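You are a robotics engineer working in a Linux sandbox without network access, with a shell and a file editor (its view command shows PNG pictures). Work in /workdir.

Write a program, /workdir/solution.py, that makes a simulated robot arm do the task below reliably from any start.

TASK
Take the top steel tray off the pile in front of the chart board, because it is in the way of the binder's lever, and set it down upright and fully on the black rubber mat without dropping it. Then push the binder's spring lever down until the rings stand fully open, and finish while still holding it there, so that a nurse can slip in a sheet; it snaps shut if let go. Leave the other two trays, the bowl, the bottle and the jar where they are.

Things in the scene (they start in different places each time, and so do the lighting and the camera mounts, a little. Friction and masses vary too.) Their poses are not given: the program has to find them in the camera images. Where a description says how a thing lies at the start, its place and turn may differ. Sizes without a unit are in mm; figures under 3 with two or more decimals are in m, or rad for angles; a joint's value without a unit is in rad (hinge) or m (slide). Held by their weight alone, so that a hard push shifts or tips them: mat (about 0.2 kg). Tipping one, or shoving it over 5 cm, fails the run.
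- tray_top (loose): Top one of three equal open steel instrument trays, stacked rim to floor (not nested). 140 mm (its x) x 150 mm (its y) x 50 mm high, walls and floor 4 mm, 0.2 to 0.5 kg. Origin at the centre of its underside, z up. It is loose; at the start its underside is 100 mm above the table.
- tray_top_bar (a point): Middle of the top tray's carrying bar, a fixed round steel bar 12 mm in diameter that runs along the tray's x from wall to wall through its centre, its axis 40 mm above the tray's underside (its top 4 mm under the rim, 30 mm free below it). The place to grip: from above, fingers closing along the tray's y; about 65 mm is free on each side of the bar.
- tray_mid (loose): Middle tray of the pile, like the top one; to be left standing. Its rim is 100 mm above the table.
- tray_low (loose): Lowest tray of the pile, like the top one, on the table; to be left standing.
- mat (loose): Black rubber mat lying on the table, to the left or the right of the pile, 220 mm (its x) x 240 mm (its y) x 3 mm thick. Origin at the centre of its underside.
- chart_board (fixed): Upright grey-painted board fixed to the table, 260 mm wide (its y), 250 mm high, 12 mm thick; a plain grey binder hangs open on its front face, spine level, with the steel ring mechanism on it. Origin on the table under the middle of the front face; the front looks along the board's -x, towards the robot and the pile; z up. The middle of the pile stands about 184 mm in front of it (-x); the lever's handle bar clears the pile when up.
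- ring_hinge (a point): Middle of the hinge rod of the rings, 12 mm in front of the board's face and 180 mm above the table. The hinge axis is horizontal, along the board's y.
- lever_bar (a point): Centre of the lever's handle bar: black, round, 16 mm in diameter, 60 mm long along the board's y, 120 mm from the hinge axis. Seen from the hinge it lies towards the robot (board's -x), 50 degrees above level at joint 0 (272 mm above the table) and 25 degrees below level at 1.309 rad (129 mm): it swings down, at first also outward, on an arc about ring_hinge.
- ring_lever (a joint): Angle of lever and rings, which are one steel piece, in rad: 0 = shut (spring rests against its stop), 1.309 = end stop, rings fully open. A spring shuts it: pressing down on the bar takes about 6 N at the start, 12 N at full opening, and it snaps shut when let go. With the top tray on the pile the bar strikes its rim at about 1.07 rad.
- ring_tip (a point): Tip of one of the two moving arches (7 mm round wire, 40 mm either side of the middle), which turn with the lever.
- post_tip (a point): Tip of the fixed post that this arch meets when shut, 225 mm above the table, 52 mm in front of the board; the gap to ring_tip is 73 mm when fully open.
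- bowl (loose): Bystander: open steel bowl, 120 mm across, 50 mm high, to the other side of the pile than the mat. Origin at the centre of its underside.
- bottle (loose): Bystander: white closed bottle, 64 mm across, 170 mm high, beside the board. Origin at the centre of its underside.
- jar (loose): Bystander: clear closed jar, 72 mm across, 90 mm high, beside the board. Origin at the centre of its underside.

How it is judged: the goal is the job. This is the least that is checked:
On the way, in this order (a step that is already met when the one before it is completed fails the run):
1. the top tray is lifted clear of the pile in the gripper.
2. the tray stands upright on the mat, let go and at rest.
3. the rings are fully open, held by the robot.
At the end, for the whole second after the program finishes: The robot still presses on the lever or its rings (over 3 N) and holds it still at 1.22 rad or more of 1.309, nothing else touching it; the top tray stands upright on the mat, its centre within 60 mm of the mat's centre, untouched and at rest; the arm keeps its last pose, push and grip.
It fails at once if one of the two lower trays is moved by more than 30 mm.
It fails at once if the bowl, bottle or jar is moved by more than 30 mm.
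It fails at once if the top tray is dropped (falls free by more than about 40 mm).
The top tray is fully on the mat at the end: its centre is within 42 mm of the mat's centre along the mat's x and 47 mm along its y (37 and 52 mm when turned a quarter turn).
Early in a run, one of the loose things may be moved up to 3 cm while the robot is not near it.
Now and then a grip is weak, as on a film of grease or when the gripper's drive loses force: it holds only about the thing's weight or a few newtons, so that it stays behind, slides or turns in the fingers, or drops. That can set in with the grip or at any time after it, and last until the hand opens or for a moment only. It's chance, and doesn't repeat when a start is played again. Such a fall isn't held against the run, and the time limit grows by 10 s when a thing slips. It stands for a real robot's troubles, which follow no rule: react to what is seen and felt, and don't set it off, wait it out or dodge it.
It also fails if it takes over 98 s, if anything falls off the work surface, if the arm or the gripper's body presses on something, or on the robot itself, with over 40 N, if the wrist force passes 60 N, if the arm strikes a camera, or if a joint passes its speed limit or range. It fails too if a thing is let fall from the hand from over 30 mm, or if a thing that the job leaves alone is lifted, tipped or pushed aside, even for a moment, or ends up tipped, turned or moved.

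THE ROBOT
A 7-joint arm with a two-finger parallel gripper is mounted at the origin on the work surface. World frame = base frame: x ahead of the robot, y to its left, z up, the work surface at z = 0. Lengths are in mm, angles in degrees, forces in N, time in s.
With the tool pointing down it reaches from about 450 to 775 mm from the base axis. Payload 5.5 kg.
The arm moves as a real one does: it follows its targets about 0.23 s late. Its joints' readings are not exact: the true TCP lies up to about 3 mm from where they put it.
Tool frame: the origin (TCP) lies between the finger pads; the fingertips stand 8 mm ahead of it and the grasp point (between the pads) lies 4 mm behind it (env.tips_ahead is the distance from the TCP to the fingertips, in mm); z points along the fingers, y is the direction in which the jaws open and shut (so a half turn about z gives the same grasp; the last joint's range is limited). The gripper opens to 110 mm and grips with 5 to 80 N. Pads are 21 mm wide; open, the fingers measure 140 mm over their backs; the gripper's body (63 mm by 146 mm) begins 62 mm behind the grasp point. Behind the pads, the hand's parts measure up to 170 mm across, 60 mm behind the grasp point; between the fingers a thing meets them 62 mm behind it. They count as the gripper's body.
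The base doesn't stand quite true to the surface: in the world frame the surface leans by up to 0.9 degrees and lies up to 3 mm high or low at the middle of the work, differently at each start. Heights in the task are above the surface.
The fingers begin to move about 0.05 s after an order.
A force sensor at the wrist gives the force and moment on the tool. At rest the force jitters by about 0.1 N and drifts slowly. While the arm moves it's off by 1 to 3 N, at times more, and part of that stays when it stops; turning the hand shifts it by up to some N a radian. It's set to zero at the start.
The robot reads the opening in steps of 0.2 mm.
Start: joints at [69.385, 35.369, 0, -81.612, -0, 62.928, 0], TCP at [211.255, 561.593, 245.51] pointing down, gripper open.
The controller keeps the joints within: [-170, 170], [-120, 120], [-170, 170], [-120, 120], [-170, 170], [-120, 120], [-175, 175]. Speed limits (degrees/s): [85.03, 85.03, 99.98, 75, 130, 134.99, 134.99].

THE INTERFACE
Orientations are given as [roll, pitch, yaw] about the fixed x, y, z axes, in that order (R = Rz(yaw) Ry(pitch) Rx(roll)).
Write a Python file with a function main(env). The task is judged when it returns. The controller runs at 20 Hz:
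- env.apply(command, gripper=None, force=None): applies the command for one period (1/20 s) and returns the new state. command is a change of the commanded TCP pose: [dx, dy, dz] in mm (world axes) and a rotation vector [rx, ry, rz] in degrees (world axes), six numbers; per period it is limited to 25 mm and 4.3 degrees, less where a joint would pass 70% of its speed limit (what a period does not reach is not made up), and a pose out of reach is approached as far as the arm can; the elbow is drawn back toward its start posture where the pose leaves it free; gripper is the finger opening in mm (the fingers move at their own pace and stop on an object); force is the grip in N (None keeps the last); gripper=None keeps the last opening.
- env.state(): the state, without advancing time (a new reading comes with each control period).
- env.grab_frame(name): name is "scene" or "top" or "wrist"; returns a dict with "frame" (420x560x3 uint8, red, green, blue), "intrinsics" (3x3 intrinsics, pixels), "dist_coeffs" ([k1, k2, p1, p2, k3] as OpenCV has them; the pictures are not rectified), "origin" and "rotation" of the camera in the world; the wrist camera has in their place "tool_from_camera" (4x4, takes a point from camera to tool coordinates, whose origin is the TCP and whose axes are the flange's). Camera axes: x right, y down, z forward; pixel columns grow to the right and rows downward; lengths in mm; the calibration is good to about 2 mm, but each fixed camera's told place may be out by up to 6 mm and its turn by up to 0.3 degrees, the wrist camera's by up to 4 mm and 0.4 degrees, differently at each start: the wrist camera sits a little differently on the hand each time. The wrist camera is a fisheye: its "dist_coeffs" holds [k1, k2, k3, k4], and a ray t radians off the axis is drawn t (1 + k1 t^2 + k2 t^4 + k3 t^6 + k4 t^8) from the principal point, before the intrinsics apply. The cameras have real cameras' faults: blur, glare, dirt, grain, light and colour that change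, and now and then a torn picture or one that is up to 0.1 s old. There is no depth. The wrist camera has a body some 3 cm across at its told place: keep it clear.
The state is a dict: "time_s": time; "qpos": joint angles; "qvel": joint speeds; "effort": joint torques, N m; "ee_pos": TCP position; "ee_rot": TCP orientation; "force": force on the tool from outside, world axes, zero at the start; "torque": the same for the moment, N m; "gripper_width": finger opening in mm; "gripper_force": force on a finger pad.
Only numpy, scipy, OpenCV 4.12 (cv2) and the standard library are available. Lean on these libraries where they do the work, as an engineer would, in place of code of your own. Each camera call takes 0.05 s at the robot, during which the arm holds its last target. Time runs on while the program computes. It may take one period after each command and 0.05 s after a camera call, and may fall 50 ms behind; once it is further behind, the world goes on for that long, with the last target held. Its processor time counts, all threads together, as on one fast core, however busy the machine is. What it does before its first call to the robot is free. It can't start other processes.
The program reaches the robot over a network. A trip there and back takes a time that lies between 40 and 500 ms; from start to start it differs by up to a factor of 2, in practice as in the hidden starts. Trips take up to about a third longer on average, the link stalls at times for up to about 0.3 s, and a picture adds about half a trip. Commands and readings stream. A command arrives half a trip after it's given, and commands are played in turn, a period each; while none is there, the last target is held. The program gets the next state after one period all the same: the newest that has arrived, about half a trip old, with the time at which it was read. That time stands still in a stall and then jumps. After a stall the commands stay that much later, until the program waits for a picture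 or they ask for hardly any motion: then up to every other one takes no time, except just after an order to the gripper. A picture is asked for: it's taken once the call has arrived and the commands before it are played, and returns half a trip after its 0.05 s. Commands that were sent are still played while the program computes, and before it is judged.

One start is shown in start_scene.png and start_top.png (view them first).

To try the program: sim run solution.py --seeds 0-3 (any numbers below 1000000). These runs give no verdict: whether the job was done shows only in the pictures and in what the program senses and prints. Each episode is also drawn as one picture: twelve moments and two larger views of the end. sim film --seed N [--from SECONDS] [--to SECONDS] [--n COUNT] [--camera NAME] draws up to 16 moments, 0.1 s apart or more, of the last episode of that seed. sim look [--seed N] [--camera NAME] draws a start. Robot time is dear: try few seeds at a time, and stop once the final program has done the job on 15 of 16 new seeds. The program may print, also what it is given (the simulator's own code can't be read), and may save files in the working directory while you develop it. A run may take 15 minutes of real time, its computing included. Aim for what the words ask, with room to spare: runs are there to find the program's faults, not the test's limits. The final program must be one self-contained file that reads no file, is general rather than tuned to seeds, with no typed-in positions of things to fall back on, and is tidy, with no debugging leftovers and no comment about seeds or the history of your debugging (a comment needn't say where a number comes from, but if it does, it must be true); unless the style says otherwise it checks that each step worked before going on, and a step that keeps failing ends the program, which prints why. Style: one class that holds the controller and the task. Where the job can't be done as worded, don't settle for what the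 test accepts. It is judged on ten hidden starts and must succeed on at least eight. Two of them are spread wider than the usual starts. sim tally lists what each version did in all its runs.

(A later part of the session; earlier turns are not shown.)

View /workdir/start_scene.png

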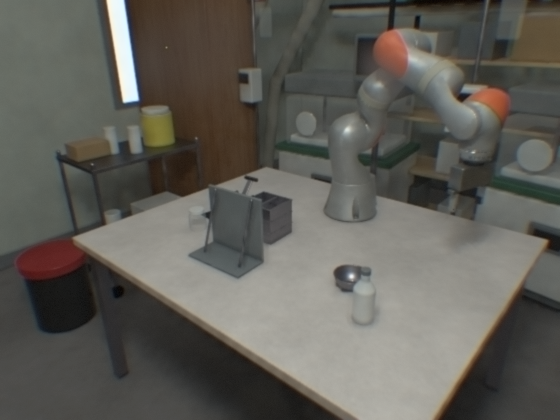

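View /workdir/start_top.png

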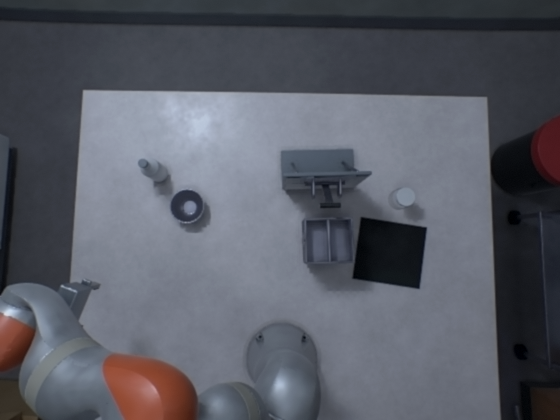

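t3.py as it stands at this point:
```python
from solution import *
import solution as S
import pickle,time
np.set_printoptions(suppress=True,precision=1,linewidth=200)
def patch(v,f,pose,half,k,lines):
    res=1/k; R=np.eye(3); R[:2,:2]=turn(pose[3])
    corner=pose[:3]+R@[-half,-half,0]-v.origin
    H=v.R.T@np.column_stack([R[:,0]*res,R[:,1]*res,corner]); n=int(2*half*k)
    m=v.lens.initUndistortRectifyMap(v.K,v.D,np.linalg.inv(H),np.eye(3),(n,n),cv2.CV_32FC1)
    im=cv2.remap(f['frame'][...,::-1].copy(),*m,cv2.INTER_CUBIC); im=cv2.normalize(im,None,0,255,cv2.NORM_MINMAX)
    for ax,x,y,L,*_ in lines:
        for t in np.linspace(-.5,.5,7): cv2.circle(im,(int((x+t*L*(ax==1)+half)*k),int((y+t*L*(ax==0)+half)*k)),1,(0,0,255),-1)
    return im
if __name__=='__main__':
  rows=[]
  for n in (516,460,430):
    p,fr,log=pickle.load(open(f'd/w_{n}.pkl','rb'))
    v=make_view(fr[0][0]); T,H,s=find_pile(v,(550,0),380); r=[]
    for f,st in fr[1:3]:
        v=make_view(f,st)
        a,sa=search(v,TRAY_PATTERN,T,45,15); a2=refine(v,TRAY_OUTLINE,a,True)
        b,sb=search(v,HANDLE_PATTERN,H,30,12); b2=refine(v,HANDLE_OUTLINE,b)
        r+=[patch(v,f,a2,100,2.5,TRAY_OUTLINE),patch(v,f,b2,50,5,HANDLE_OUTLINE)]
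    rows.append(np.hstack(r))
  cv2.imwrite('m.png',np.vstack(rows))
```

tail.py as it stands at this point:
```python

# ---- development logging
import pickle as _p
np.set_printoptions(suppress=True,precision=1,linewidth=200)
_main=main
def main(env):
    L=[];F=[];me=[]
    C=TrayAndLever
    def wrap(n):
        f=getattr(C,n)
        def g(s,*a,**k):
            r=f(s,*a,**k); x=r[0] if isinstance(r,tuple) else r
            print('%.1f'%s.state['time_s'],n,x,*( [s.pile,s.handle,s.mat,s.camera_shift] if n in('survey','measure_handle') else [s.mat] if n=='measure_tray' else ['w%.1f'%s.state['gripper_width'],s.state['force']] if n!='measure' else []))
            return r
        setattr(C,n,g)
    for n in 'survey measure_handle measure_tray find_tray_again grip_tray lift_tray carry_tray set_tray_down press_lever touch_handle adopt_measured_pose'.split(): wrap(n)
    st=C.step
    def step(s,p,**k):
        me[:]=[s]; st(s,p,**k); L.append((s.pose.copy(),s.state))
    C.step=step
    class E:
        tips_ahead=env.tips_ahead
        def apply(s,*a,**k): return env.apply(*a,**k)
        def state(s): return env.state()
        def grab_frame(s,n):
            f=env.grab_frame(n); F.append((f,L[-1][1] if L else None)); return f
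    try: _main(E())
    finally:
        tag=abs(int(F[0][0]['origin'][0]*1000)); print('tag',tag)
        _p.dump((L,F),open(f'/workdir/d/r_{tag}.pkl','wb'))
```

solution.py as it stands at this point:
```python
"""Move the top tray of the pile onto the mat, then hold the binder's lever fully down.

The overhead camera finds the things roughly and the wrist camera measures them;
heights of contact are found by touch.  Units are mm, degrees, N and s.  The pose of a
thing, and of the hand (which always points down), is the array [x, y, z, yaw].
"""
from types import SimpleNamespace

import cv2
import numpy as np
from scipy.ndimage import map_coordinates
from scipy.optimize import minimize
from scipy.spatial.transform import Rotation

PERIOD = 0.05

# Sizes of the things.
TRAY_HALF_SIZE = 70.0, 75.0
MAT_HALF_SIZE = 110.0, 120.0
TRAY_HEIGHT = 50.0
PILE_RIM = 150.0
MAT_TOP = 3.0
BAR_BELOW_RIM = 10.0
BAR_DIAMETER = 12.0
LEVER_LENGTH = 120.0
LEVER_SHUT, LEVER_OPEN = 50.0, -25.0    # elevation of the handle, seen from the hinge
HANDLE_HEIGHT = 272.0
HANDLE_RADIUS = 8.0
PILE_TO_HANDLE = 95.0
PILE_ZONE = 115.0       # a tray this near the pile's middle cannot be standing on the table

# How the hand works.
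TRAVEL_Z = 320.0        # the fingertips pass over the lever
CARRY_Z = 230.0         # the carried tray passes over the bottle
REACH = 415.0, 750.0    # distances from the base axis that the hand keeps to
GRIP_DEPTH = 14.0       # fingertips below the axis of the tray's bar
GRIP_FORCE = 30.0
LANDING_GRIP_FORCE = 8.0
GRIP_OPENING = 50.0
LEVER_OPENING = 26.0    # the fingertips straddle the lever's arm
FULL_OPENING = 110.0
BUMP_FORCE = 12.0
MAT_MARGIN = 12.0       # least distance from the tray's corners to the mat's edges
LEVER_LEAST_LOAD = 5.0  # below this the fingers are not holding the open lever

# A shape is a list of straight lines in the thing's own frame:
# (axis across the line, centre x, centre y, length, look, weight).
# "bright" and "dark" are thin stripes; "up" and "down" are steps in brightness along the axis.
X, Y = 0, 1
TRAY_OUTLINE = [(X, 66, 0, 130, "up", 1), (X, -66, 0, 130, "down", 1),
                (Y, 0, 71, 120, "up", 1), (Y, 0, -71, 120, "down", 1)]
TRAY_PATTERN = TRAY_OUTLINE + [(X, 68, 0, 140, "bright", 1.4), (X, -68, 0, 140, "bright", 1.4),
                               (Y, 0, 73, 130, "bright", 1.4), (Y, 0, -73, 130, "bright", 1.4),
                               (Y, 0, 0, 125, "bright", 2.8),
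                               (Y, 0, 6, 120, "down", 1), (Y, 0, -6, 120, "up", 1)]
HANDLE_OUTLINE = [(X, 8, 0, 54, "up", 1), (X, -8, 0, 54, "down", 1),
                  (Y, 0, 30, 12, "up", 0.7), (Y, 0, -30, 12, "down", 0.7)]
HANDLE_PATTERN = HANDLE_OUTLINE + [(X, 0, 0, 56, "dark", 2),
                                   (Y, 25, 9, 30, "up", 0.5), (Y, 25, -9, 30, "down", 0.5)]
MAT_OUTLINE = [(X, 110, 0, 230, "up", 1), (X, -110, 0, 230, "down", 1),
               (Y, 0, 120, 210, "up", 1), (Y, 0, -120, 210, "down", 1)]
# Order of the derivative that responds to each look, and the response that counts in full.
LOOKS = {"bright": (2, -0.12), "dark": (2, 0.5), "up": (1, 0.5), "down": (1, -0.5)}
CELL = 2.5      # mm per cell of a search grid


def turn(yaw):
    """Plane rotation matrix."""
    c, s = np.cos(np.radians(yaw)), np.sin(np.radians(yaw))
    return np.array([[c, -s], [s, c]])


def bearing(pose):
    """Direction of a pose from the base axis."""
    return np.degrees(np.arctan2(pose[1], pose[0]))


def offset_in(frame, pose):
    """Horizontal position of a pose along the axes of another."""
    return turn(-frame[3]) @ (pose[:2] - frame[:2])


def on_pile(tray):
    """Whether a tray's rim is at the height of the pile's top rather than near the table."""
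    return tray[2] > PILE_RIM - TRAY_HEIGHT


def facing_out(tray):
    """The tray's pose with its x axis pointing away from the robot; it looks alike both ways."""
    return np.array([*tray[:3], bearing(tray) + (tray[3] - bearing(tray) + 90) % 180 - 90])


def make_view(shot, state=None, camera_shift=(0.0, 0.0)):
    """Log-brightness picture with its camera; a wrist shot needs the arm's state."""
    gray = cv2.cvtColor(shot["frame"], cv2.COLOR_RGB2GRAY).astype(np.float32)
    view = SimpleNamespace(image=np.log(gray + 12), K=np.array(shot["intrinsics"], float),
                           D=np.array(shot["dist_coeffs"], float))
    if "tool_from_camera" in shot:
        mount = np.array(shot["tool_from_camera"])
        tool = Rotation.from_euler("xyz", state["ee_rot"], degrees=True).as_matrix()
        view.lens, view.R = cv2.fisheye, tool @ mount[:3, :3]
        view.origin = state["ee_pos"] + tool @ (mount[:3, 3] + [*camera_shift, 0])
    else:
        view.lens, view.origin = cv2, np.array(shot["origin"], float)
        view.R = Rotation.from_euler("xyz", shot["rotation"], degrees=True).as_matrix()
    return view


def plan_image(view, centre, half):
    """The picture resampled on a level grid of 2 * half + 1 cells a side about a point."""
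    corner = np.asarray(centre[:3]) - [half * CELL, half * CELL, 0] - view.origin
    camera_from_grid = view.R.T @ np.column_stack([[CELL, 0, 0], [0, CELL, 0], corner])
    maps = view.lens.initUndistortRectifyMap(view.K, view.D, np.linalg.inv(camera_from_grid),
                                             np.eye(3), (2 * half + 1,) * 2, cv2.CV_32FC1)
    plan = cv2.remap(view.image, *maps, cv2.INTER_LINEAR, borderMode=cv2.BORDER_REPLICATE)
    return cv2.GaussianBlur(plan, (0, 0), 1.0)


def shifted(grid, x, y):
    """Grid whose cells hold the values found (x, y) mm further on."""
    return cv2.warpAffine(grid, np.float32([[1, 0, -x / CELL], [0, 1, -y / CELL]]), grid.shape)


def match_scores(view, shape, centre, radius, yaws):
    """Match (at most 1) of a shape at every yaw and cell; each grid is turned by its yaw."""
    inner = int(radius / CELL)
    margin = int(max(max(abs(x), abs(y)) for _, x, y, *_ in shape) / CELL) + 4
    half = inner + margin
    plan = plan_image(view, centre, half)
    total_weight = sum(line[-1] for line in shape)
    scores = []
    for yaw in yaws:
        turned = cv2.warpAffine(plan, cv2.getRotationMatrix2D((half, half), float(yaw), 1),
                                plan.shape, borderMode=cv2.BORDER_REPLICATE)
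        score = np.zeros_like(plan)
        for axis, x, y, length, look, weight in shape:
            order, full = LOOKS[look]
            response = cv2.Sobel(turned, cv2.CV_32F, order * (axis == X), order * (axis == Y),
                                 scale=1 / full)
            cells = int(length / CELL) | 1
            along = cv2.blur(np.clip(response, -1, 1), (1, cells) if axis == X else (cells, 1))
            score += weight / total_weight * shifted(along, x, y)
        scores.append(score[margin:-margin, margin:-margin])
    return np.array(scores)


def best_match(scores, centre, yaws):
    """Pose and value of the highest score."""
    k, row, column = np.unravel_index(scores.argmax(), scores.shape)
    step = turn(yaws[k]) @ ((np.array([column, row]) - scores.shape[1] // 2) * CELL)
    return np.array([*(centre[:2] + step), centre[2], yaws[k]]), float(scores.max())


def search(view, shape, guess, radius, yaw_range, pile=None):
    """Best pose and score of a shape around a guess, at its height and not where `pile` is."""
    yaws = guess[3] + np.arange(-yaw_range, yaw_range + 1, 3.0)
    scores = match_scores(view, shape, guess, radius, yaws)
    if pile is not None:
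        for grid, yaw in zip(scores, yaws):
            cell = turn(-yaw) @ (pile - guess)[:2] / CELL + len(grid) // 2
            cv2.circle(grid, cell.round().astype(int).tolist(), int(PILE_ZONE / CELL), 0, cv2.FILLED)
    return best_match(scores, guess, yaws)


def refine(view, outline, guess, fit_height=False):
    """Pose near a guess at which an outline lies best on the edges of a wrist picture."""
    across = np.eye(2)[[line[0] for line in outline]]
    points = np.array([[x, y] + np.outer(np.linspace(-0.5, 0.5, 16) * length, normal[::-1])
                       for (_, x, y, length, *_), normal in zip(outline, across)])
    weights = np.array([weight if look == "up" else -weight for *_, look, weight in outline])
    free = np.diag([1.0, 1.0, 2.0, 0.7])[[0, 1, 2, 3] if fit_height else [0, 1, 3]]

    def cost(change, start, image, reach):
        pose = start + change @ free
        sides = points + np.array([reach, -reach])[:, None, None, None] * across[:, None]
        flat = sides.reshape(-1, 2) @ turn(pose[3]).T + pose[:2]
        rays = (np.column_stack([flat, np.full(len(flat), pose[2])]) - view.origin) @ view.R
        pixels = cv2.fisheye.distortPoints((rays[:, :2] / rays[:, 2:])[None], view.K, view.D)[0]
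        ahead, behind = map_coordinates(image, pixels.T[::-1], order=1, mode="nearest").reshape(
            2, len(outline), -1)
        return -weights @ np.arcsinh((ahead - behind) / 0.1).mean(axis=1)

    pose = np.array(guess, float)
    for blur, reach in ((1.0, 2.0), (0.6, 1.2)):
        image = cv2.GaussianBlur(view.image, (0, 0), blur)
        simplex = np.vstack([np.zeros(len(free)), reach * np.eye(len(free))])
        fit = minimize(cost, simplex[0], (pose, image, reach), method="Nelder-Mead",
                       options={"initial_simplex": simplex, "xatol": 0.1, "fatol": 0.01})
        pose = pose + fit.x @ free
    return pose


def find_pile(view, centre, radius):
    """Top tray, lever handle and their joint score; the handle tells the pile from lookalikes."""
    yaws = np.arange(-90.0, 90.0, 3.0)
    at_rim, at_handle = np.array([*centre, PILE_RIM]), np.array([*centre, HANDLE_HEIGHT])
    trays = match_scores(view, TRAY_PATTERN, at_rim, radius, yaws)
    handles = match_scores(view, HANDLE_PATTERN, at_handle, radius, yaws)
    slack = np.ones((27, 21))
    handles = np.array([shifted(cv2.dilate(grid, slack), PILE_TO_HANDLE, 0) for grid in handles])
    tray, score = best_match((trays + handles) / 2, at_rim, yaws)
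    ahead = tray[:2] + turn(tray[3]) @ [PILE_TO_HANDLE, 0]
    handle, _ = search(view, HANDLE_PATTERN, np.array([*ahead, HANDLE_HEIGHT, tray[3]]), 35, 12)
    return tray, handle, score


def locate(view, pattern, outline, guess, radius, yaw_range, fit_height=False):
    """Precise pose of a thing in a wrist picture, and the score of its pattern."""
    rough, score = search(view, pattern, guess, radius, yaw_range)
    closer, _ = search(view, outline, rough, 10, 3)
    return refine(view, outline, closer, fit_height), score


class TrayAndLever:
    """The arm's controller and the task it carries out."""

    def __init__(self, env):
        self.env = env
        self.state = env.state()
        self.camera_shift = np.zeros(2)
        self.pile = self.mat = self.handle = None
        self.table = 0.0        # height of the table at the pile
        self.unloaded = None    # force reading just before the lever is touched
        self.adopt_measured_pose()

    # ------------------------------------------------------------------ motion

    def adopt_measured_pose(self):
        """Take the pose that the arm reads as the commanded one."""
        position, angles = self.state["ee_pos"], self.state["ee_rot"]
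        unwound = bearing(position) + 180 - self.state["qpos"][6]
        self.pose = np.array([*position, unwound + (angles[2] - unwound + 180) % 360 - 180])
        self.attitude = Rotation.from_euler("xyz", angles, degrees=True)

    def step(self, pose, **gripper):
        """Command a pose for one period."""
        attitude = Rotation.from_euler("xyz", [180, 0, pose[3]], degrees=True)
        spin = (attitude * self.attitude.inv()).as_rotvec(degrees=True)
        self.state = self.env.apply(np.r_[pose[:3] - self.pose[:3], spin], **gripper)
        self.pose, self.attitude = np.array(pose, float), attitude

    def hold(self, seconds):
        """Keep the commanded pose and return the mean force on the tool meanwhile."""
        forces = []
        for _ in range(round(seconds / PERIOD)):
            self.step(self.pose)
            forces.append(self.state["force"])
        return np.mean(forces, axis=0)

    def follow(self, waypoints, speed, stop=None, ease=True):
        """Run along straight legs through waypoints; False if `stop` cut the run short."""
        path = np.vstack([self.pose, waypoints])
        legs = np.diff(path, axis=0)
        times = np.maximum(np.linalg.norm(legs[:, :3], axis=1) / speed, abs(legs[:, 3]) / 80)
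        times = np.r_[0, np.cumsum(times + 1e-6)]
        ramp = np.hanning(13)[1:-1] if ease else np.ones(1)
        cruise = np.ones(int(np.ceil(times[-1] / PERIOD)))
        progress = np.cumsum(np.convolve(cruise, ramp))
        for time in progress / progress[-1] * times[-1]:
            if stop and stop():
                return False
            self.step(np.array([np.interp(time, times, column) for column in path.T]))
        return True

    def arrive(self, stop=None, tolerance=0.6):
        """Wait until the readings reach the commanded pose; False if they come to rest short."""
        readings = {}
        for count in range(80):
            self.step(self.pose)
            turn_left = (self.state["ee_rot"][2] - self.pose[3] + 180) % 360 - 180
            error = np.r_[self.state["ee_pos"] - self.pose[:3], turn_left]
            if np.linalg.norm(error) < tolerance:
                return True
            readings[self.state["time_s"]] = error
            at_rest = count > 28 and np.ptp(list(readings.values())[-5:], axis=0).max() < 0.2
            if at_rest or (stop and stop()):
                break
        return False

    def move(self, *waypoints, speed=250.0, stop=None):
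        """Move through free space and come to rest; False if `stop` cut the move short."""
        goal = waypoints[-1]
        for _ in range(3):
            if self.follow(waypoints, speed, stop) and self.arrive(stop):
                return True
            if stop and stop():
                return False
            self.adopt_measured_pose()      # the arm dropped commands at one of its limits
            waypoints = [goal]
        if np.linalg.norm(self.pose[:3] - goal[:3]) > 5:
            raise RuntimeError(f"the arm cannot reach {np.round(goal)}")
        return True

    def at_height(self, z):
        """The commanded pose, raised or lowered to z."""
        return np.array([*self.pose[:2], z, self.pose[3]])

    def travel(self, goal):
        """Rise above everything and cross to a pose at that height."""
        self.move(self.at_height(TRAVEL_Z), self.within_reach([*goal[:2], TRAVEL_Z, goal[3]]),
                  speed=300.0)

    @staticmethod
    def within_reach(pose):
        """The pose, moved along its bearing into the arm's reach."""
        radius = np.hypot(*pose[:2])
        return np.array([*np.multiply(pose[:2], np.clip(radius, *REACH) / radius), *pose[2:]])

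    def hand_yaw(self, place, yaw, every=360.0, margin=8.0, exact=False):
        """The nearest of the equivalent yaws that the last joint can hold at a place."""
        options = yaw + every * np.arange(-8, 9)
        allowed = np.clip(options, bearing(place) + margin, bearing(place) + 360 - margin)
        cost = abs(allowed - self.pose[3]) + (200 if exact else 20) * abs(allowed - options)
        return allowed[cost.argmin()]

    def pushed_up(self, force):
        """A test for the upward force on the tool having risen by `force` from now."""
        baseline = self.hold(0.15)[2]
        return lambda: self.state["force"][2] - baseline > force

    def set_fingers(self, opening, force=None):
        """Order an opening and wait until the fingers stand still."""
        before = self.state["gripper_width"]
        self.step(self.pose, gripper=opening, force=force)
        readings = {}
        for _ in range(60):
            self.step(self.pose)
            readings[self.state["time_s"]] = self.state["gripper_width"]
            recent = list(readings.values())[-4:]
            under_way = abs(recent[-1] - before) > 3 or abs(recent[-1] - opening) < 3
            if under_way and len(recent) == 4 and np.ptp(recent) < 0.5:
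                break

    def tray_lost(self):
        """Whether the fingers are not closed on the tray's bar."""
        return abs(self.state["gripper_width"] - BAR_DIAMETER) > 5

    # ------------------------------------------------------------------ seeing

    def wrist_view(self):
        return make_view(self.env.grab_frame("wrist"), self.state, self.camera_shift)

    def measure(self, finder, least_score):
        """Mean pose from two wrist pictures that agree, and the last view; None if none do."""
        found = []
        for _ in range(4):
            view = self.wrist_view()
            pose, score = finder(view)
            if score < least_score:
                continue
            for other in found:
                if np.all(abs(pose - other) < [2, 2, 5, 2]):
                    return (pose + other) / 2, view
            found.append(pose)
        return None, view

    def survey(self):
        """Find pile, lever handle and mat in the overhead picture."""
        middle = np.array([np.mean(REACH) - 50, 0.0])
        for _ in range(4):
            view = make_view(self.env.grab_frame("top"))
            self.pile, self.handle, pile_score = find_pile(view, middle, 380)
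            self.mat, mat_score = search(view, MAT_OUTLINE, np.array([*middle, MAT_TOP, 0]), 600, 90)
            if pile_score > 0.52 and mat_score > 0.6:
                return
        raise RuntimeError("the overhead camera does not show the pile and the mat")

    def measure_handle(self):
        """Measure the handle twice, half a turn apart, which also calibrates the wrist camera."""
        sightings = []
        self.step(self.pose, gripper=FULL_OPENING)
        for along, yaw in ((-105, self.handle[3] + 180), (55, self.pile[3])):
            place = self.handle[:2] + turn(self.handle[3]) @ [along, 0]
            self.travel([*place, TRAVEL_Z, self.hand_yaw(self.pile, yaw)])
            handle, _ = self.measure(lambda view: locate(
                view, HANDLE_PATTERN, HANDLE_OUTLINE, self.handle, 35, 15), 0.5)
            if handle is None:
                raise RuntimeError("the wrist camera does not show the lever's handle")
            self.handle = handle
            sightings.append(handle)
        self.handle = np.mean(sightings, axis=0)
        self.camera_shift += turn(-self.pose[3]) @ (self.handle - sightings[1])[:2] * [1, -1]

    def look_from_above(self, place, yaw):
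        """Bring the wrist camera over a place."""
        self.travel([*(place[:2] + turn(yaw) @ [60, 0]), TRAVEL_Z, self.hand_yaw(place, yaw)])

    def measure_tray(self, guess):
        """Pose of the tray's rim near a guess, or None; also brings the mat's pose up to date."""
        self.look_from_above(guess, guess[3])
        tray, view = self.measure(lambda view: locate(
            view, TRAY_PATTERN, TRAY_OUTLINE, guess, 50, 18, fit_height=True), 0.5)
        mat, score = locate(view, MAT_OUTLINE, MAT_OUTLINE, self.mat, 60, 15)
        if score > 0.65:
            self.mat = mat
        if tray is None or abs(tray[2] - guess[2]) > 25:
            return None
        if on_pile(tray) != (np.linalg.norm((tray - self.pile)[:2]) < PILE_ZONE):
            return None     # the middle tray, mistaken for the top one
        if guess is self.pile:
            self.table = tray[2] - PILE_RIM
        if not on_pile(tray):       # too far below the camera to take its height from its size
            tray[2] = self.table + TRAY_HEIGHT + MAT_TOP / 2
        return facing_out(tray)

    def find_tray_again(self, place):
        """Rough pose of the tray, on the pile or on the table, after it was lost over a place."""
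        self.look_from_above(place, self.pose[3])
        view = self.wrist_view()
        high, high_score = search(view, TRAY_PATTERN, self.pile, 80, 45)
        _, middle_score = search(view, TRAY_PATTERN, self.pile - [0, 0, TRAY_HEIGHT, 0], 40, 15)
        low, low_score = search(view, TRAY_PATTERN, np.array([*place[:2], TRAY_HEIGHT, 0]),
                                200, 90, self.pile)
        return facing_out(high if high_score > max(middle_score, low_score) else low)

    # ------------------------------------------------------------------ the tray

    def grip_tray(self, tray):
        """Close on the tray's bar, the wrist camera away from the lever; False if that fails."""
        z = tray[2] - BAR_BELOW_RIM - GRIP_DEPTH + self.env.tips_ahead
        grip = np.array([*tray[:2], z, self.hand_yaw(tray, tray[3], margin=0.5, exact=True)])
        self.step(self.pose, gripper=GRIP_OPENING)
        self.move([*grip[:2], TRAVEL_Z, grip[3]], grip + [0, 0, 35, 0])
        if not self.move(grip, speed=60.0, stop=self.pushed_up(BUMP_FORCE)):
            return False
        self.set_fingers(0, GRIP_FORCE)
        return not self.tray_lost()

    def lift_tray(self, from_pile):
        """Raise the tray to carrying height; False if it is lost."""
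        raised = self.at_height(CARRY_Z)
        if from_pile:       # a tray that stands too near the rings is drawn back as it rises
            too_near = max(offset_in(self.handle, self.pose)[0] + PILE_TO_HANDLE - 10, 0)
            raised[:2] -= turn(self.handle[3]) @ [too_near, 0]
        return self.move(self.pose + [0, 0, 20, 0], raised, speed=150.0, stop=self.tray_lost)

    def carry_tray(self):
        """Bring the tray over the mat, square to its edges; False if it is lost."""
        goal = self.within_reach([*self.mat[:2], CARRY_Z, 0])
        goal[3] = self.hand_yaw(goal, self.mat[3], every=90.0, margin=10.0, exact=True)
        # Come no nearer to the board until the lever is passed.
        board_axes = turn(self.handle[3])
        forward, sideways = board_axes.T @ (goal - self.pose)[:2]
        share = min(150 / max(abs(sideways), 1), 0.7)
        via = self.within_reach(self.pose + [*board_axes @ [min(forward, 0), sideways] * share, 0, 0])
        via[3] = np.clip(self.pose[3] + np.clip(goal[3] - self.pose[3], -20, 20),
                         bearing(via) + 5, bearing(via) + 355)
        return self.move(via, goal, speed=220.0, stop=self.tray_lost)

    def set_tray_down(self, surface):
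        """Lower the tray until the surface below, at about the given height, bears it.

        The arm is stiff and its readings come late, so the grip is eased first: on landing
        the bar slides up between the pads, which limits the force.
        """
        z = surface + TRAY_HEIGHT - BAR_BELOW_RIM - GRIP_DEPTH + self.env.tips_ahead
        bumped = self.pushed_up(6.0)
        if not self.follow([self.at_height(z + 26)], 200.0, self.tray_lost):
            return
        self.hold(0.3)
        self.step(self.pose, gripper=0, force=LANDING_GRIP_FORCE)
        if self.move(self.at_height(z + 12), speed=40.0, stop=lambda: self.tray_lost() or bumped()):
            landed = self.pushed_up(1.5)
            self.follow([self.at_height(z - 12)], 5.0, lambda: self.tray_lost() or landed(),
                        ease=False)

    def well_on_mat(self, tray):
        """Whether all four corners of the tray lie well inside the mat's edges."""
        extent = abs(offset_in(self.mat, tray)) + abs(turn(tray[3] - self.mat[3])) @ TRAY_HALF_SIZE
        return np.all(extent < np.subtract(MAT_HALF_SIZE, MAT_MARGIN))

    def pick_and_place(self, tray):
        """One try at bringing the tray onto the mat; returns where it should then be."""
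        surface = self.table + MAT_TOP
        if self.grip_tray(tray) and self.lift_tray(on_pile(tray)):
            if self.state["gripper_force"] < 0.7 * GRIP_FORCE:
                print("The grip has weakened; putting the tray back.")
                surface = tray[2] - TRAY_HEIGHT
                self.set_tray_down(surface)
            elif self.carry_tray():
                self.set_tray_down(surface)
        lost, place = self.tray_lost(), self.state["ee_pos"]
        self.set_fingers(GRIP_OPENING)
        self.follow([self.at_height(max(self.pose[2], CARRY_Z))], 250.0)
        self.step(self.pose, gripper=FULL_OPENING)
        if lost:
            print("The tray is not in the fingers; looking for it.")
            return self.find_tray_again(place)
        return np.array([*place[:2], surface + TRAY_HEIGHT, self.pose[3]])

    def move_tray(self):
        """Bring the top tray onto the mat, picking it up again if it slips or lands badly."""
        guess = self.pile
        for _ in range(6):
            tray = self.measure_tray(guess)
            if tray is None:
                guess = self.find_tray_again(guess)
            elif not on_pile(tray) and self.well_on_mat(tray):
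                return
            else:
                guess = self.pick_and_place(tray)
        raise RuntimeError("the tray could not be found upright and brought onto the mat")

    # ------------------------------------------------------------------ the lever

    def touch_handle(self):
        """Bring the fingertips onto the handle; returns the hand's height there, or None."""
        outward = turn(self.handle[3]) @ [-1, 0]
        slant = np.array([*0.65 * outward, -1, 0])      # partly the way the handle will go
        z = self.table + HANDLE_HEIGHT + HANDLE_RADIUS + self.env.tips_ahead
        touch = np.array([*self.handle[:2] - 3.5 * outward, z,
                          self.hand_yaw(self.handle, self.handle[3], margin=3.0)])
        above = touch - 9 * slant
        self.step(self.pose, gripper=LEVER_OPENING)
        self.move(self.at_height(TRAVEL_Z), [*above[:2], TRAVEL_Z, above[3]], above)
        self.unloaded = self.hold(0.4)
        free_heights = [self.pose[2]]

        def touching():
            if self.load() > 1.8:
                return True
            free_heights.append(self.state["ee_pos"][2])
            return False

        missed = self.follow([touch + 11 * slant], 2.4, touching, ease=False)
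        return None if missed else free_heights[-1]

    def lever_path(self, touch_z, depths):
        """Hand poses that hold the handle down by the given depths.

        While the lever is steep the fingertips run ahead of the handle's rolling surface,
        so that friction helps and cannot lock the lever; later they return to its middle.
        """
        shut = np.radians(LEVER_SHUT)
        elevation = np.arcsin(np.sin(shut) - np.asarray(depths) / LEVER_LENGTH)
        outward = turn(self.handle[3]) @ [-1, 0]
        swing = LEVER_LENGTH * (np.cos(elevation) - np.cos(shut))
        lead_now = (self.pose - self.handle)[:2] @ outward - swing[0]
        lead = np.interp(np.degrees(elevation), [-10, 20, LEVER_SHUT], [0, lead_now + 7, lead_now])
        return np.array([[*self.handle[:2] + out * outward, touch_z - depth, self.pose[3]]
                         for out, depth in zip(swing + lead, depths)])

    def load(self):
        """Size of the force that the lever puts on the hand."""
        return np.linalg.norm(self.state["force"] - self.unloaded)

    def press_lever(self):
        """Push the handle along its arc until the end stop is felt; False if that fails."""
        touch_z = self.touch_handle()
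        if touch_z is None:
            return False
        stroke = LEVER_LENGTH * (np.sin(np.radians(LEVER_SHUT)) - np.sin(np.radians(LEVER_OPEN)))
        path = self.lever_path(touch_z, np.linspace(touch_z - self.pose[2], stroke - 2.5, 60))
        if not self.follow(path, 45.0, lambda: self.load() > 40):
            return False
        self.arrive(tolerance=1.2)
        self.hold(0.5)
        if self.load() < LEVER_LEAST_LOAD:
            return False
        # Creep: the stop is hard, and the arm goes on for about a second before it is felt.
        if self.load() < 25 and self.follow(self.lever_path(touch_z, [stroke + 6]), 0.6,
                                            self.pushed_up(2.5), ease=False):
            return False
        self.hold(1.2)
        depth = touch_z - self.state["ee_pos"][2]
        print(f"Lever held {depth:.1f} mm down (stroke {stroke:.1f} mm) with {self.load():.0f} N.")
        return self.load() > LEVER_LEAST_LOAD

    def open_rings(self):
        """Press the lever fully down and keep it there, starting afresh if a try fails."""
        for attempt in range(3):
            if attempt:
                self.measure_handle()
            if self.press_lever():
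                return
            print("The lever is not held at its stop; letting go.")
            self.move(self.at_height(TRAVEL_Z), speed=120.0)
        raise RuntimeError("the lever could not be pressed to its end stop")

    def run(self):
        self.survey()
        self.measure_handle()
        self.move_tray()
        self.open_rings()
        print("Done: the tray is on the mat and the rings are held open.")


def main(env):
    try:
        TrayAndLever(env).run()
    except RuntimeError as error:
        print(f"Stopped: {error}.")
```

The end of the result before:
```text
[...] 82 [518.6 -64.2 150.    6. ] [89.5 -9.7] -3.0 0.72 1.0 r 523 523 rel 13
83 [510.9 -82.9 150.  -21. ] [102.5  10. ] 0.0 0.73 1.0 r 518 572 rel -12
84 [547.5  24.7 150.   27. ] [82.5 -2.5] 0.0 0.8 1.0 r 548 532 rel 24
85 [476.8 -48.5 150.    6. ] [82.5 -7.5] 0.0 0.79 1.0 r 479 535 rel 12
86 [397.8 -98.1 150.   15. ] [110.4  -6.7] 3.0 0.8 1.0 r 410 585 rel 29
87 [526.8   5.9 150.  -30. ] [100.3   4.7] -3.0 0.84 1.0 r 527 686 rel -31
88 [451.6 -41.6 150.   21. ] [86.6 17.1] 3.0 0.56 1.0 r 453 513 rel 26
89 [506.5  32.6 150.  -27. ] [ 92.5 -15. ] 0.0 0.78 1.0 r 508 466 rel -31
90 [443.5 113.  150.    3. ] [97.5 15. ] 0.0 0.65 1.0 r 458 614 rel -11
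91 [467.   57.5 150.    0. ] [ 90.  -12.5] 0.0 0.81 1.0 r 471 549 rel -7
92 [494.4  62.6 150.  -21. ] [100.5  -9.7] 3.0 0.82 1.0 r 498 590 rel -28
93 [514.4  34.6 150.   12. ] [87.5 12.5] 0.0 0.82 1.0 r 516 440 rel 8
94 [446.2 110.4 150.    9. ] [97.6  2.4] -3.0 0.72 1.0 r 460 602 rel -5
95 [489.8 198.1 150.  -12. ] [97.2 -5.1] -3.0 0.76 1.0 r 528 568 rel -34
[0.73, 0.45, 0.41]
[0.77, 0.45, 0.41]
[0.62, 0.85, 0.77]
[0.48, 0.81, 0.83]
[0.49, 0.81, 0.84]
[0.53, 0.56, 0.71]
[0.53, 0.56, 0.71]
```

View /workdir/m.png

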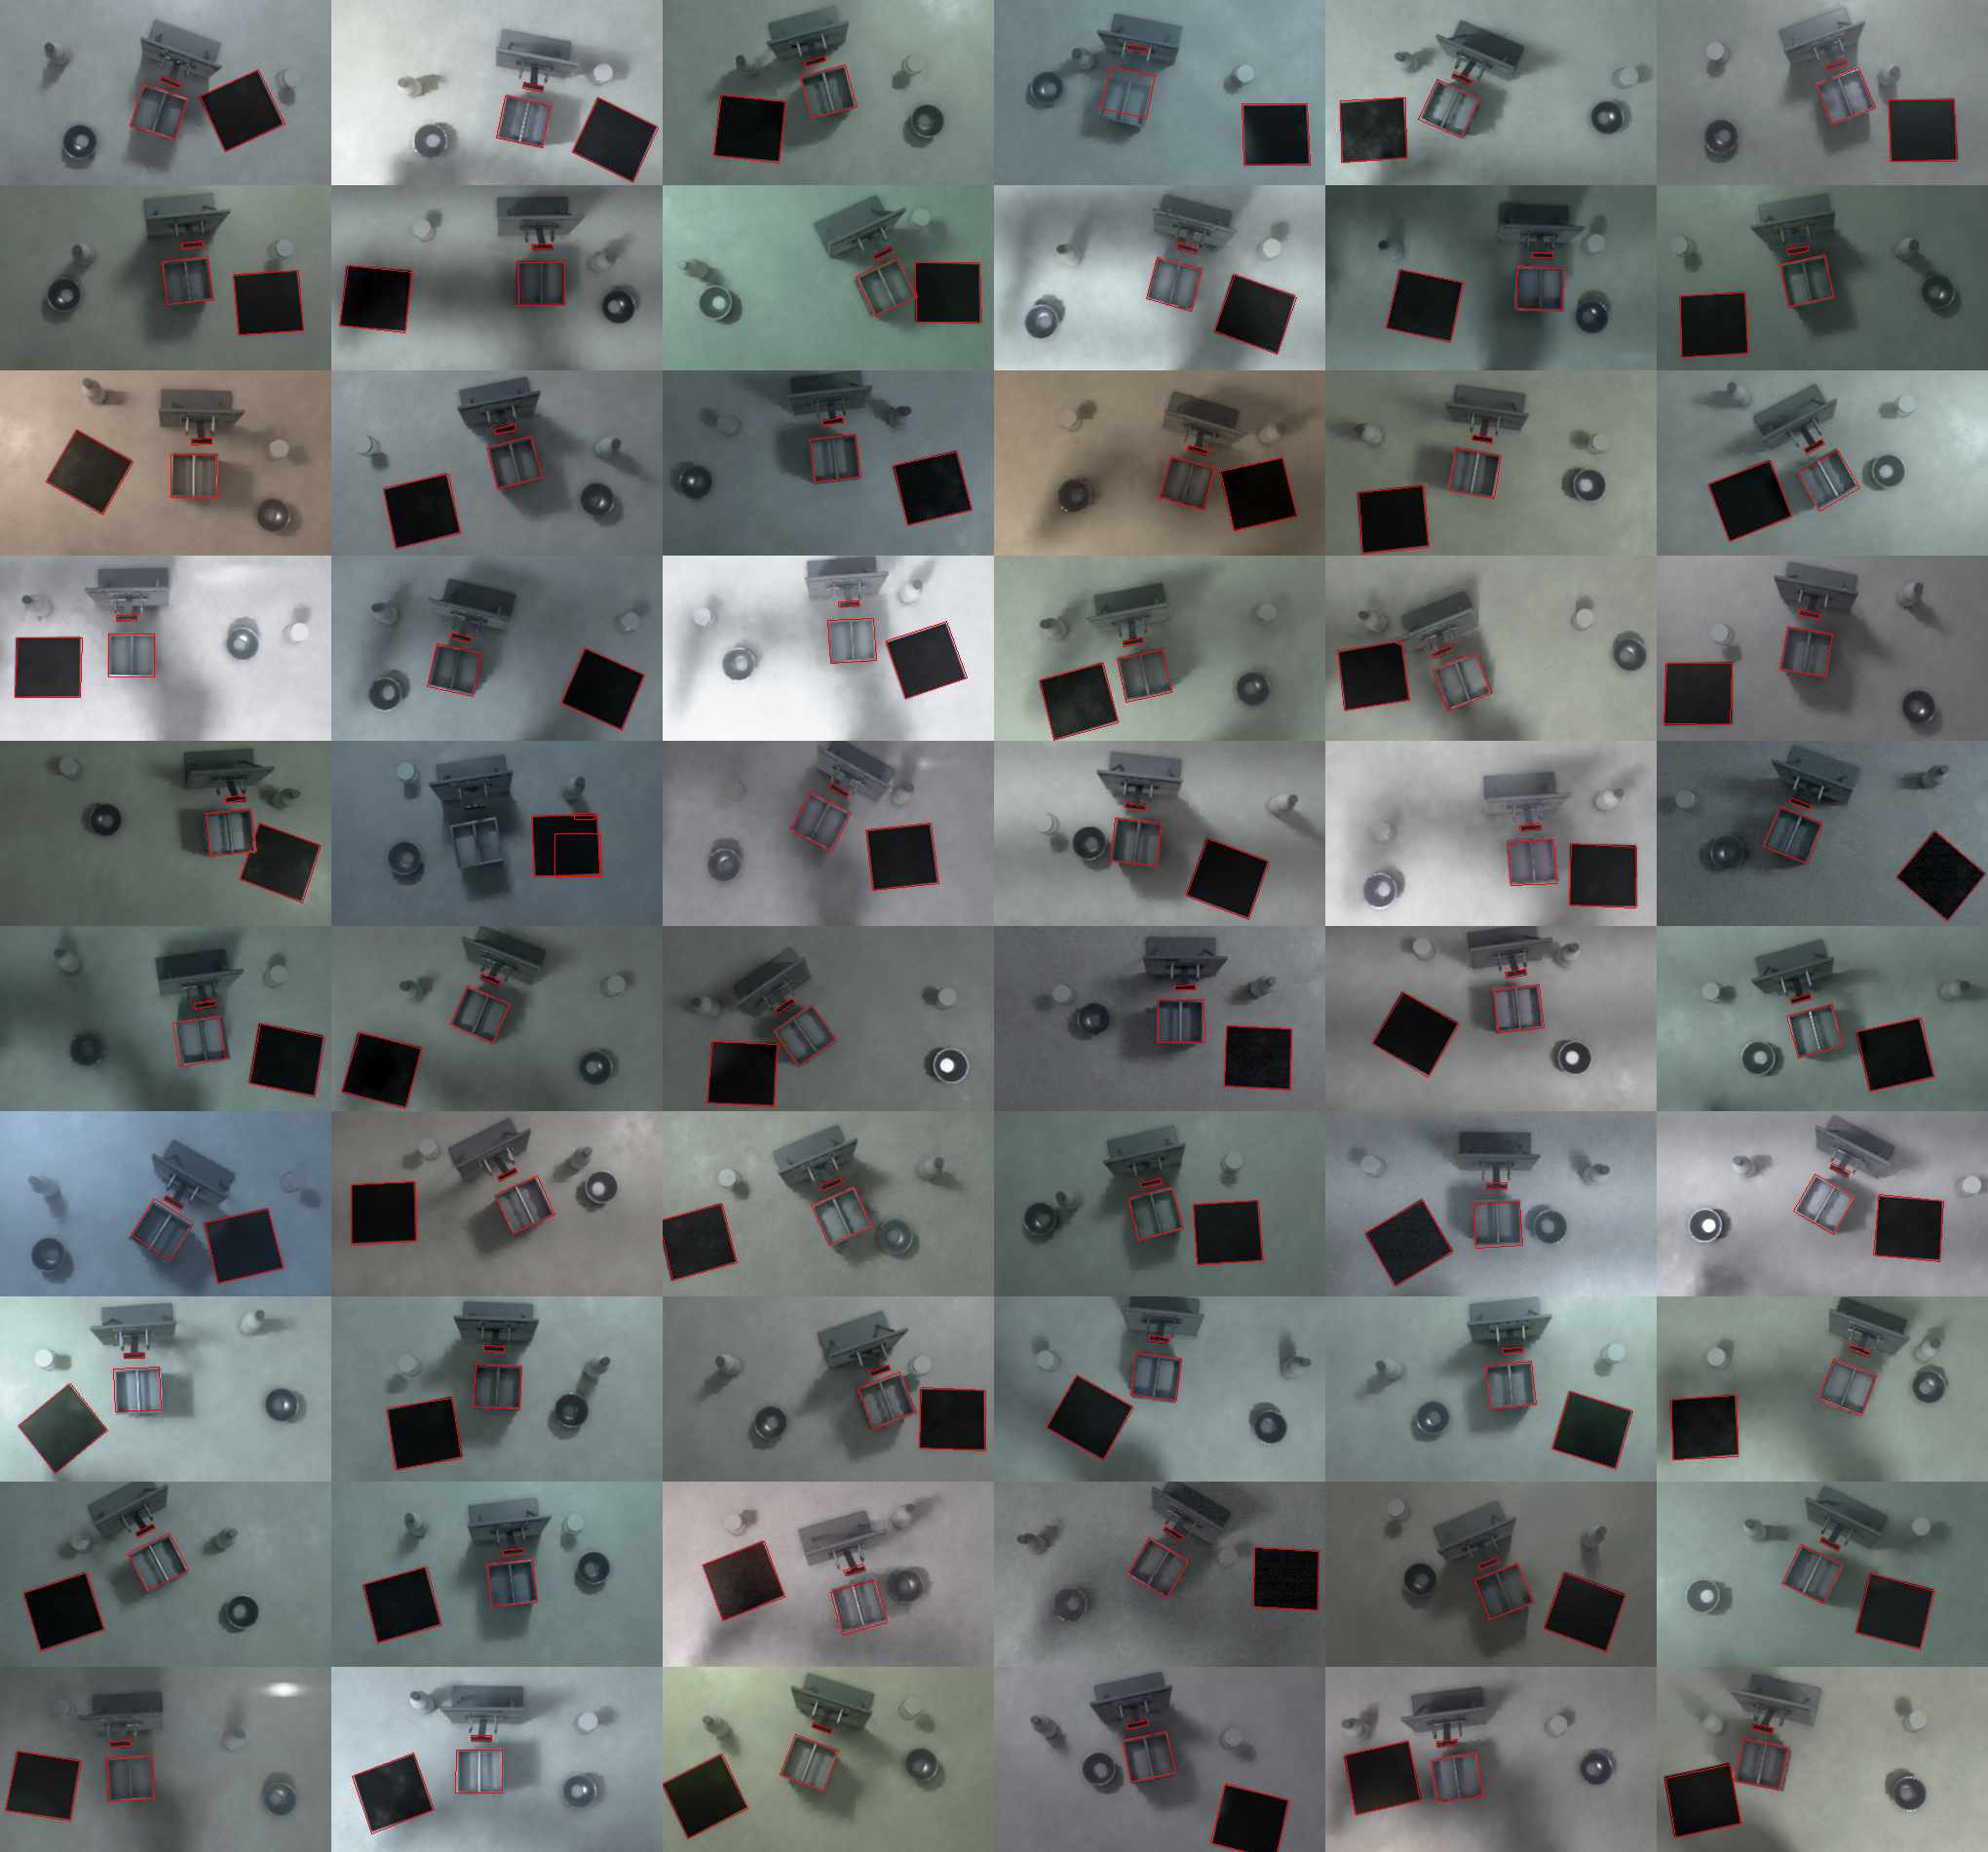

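```bash
cd /workdir; python3 - <<'E'
s=open('solution.py').read()
def rep(a,b):
    global s
    assert a in s,a
    s=s.replace(a,b)
a=s.index('def best_match('); b=s.index('def refine(')
s=s[:a]+'''def best_match(scores, centre, yaws, avoid=None):
    """Pose and value of the highest score, outside the zone `avoid` = (pose, radius) if given."""
    middle = scores.shape[1] // 2
    if avoid:
        for grid, yaw in zip(scores, yaws):
            cell = turn(-yaw) @ (avoid[0][:2] - centre[:2]) / CELL + middle
            cv2.circle(grid, cell.round().astype(int).tolist(), int(avoid[1] / CELL), 0, cv2.FILLED)
    k, row, column = np.unravel_index(scores.argmax(), scores.shape)
    step = turn(yaws[k]) @ ((np.array([column, row]) - middle) * CELL)
    return np.array([*(centre[:2] + step), centre[2], yaws[k]]), float(scores.max())


def search(view, shape, guess, radius, yaw_range, avoid=None):
    """Best pose and score of a shape around a guess, at the guess's height."""
    yaws = guess[3] + np.arange(-yaw_range, yaw_range + 1, 3.0)
    return best_match(match_scores(view, shape, guess, radius, yaws), guess, yaws, avoid)


'''+s[b:]
rep("200, 90, self.pile)","200, 90, avoid=(self.pile, PILE_ZONE))")
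rep("def find_pile(view, centre, radius):","def find_pile(view, centre, radius, mat):")
rep("(trays + handles) / 2, at_rim, yaws)","(trays + handles) / 2, at_rim, yaws, avoid=(mat, 160))")
a=s.index('    def survey('); b=s.index('    def look_from_above')
s=s[:a]+'''    def survey(self):
        """Find mat, pile and lever handle roughly in the overhead picture."""
        middle = np.array([np.mean(REACH) - 50, 0.0])
        for _ in range(4):
            view = make_view(self.env.grab_frame("top"))
            self.mat, mat_score = search(view, MAT_OUTLINE, np.array([*middle, MAT_TOP, 0]), 600, 90)
            self.pile, self.handle, pile_score = find_pile(view, middle, 380, self.mat)
            if mat_score > 0.6 and pile_score > 0.4:
                return
        raise RuntimeError("the overhead camera does not show the pile and the mat")

    def look_at_handle(self, camera_ahead):
        """Bring the wrist camera over the handle, on the board's side of the hand or the robot's."""
        along, yaw = (-105, self.pile[3] + 180) if camera_ahead else (55, self.pile[3])
        place = self.handle[:2] + turn(self.handle[3]) @ [along, 0]
        self.travel([*place, TRAVEL_Z, self.hand_yaw(self.pile, yaw)])

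    def confirm_pile(self):
        """Find pile and handle afresh with the wrist camera, ending with it over the handle."""
        for _ in range(4):
            self.look_at_handle(camera_ahead=True)
            pile, handle, score = find_pile(self.wrist_view(), self.pile[:2], 250, self.mat)
            correction = np.linalg.norm((handle - self.handle)[:2])
            if score > 0.5:
                self.pile, self.handle = pile, handle
                if correction < 25:
                    return
        raise RuntimeError("the wrist camera does not show the pile and the lever")

    def measure_handle(self):
        """Measure the handle twice, half a turn apart, which also calibrates the wrist camera."""
        def sight():
            handle, _ = self.measure(lambda view: locate(
                view, HANDLE_PATTERN, HANDLE_OUTLINE, self.handle, 20, 12), 0.45)
            if handle is None:
                raise RuntimeError("the wrist camera does not show the lever's handle")
            return handle

        first = sight()
        self.look_at_handle(camera_ahead=False)
        second = sight()
        self.handle = (first + second) / 2
        self.camera_shift += turn(-self.pose[3]) @ (self.handle - second)[:2] * [1, -1]

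'''+s[b:]
rep('''            if attempt:
                self.measure_handle()
''','''            if attempt:
                self.set_fingers(FULL_OPENING)
                self.look_at_handle(camera_ahead=True)
                self.measure_handle()
''')
rep('''        self.survey()
''','''        self.survey()
        self.confirm_pile()
''')
open('solution.py','w').write(s)
E
cat > t7.py <<'E'
from t3 import *
import glob
for g in glob.glob('d/r_*.pkl'):
    L,F=pickle.load(open(g,'rb')); v=make_view(F[0][0]); M,_=search(v,MAT_OUTLINE,np.array([532,0,3,0.]),600,90); T,H,s=find_pile(v,(532,0),380,M)
    t=time.time(); print(T,H,round(s,2),find_pile(make_view(*F[1]),T[:2],250,M),round(time.time()-t,2))
E
python3 t7.py; sed -i "s/'survey measure_handle/'survey confirm_pile measure_handle/; s/n in('survey',/n in('survey','confirm_pile',/" tail.py; cat solution.py tail.py > dev.py; for s in 39 61 58 37; do sim run dev.py --seeds $s & done; wait
```

```text
[460. -57. 150.   9.] [558.7 -41.1 272.   12. ] 0.71 (array([469. , -65.7, 150. ,   9. ]), array([570.2, -49.6, 272. ,   9. ]), 0.8339051008224487) 0.53
[521.6 164.5 150.   -6. ] [616.5 157.  272.   -9. ] 0.81 (array([515. , 170.6, 150. ,  -9. ]), array([617.4, 162. , 272. ,  -9. ]), 0.8026685118675232) 0.54
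[471.7 -98.  150.   24. ] [556.4 -54.8 272.   24. ] 0.87 (array([475.2, -93.7, 150. ,  24. ]), array([559.8, -56.2, 272. ,  27. ]), 0.7555437684059143) 0.5
[516.5 -24.8 150.  -12. ] [605.8 -61.7 272.  -12. ] 0.77 (array([511.6, -23.8, 150. , -12. ]), array([601.8, -63.5, 272. , -15. ]), 0.8168942928314209) 0.51
[583.1  71.7 150.  -42. ] [643.5   3.5 272.  -39. ] 0.75 (array([578.1,  66.1, 150. , -42. ]), array([640.1,  -3.2, 272. , -42. ]), 0.6833442449569702) 0.52
[500.1  86.1 150.   -9. ] [585.7  67.4 272.   -9. ] 0.87 (array([497.6,  86.4, 150. ,  -9. ]), array([575.7,  65.7, 272. ,  -6. ]), 0.8294972777366638) 0.51
[490.9 -37.3 150.  -12. ] [589.9 -50.4 272.   -9. ] 0.76 (array([498.7, -36.4, 150. , -12. ]), array([597.6, -52.3, 272. , -12. ]), 0.8139626383781433) 0.49
seed 37: ran (55.55 s, 2.32 s of it while the program computed)
  peaks (forces smoothed over 0.04 s; joint_speed as a share of its limit): {'wrist_N': 21.0, 'joint_speed': 0.57}
  printed:
    0.0 adopt_measured_pose None w110.4 [0. 0. 0.]
    0.0 survey None [420.  -60.4 150.  -12. ] [515.9 -78.3 272.  -12. ] [ 351.7 -404.5    3.   -27. ] [0. 0.]
    5.8 confirm_pile None [420.  -60.4 150.  -15. ] [520.1 -81.7 272.  -12. ] [ 351.7 -404.5    3.   -27. ] [0. 0.]
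    11.0 measure_handle None [420.  -60.4 150.  -15. ] [516.6 -78.4 272.  -12.8] [ 351.7 -404.5    3.   -27. ] [-0.1  0.1]
    13.4 measure_tray [422.8 -60.2 148.2 -14.6] [ 331.8 -407.6    3.   -28. ]
    18.9 grip_tray True w11.2 [ 0.5 -0.9  0.4]
    20.7 lift_tray True w11.2 [ 0.5 -0.9 -2.5]
    23.7 carry_tray True w11.2 [ 0.1  0.  -2.6]
    28.9 set_tray_down None w11.6 [-0.7  0.7 -0.9]
    32.7 measure_tray [ 334.6 -407.1   49.7 -118.2] [ 336.7 -412.7    3.   -28. ]
    41.2 touch_handle 288.15541293530396 w26.0 [ 1.3 -1.2  3.3]
    Lever held 143.5 mm down (stroke 142.6 mm) with 21 N.
    54.0 press_lever True w26.0 [-11.1   1.1  17.1]
    Done: the tray is on the mat and the rings are held open.
    tag 389255
seed 58: ran (45.15 s, 3.71 s of it while the program computed)
  peaks (forces smoothed over 0.04 s; joint_speed as a share of its limit): {'wrist_N': 3.2, 'joint_speed': 0.56}
  printed:
    0.0 adopt_measured_pose None w110.4 [0. 0. 0.]
    0.0 survey None [412.  111.7 150.   21. ] [497.8 158.2 272.   24. ] [423.4 465.    3.   12. ] [0. 0.]
    5.4 confirm_pile None [413.9 120.5 150.   21. ] [498.6 163.7 272.   24. ] [423.4 465.    3.   12. ] [0. 0.]
    10.9 measure_handle None [413.9 120.5 150.   21. ] [492.8 161.4 272.   22.3] [423.4 465.    3.   12. ] [ 2.8 -1.1]
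    13.6 measure_tray None [425.7 454.7   3.   10.3]
    16.8 find_tray_again [410.  116.6 150.   18. ] w110.4 [0.3 2.1 0. ]
    18.8 measure_tray None [425.6 454.9   3.   10.3]
    22.2 find_tray_again [410.  116.6 150.   18. ] w110.4 [0.4 1.8 0. ]
    24.0 measure_tray None [425.3 455.1   3.   10.3]
    27.3 find_tray_again [410.  116.6 150.   18. ] w110.4 [0.2 2.2 0.1]
    29.4 measure_tray None [425.2 455.1   3.   10.3]
    32.8 find_tray_again [410.2 116.4 150.   21. ] w110.4 [0.3 2.  0. ]
    34.6 measure_tray None [425.1 454.8   3.   10.6]
    37.8 find_tray_again [407.6 115.8 150.   18. ] w110.4 [-0.  2.  0.]
    39.6 measure_tray None [425.4 454.8   3.   10.3]
    42.9 find_tray_again [412.5 117.3 150.   21. ] w110.4 [-0.1  1.9  0.3]
    Stopped: the tray could not be found upright and brought onto the mat.
    tag 398247
seed 37 drawn, picture: /workdir/pics/film_14_37.png
1 run
seed 58 drawn, picture: /workdir/pics/film_16_58.png
1 run
seed 39: ran (64.62 s, 2.81 s of it while the program computed)
  peaks (forces smoothed over 0.04 s; joint_speed as a share of its limit): {'wrist_N': 20.81, 'joint_speed': 0.57}
  printed:
    0.0 adopt_measured_pose None w110.4 [0. 0. 0.]
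    0.0 survey None [504.8  97.9 150.  -12. ] [622.   60.2 272.  -12. ] [ 352.5 -440.     3.     0. ] [0. 0.]
    8.2 confirm_pile None [478.  104.4 150.  -15. ] [564.9  80.8 272.  -12. ] [ 352.5 -440.     3.     0. ] [0. 0.]
    13.7 measure_handle None [478.  104.4 150.  -15. ] [565.   78.7 272.  -12.7] [ 352.5 -440.     3.     0. ] [2.5 1.9]
    16.4 measure_tray [478.3 108.8 149.7 -13.7] [ 360.9 -452.6    3.    -0.3]
    22.2 grip_tray True w11.2 [-0.4 -0.1 -0.1]
    24.1 lift_tray True w11.2 [-0.2 -0.1 -4.6]
    28.2 carry_tray True w11.2 [ 0.   0.2 -4. ]
    36.4 set_tray_down None w11.6 [-0.  -0.8 -2.4]
    40.5 measure_tray [ 363.4 -450.6   51.2  -90. ] [ 360.3 -467.3    3.    -0.7]
    49.6 touch_handle 290.6224682355891 w26.0 [ 0.2 -0.2  2.2]
    Lever held 143.7 mm down (stroke 142.6 mm) with 21 N.
    63.0 press_lever True w26.0 [-11.2   3.5  17.3]
    Done: the tray is on the mat and the rings are held open.
    tag 380002
seed 39 drawn, picture: /workdir/pics/film_15_39.png
1 run
seed 61: ran (68.19 s, 2.48 s of it while the program computed)
  peaks (forces smoothed over 0.04 s; joint_speed as a share of its limit): {'wrist_N': 21.61, 'joint_speed': 0.56}
  printed:
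    0.0 adopt_measured_pose None w110.4 [0. 0. 0.]
    0.0 survey None [477.5  59.6 150.    9. ] [570.4  59.3 272.    6. ] [ 481.1 -260.5    3.     3. ] [0. 0.]
    5.7 confirm_pile None [479.4  62.6 150.   12. ] [569.2  64.4 272.    6. ] [ 481.1 -260.5    3.     3. ] [0. 0.]
    11.0 measure_handle None [479.4  62.6 150.   12. ] [573.8  62.7 272.    8.5] [ 481.1 -260.5    3.     3. ] [-0.9 -0.6]
    13.6 measure_tray [480.6  64.2 143.7  10.5] [ 464.8 -240.8    3.     2.1]
    19.5 grip_tray True w11.2 [-1.1 -0.1  0.1]
    20.5 lift_tray False w6.7 [-0.6  0.3  1.2]
    The tray is not in the fingers; looking for it.
    23.2 find_tray_again [478.9  65.  150.   12. ] w110.0 [-1.7 -0.1 -0.2]
    25.0 measure_tray [480.2  65.  143.7  10.3] [ 465.6 -241.     3.     2.5]
    30.8 grip_tray True w11.2 [-1.4 -0.2  0.5]
    32.7 lift_tray True w11.2 [-1.2 -0.3 -2.9]
    35.4 carry_tray True w11.2 [-1.4 -0.3 -2.7]
    42.1 set_tray_down None w11.6 [-3.5  1.1  7.6]
    46.0 measure_tray [ 465.3 -239.4   45.2    2.6] [ 467.5 -246.6    3.     2.1]
    53.3 touch_handle 285.3806160371035 w26.0 [-0.9 -0.1  1.8]
    Lever held 143.7 mm down (stroke 142.6 mm) with 21 N.
    66.6 press_lever True w26.0 [-14.   -2.3  17.2]
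    Done: the tray is on the mat and the rings are held open.
    tag 378163
seed 61 drawn, picture: /workdir/pics/film_17_61.png
1 run
```

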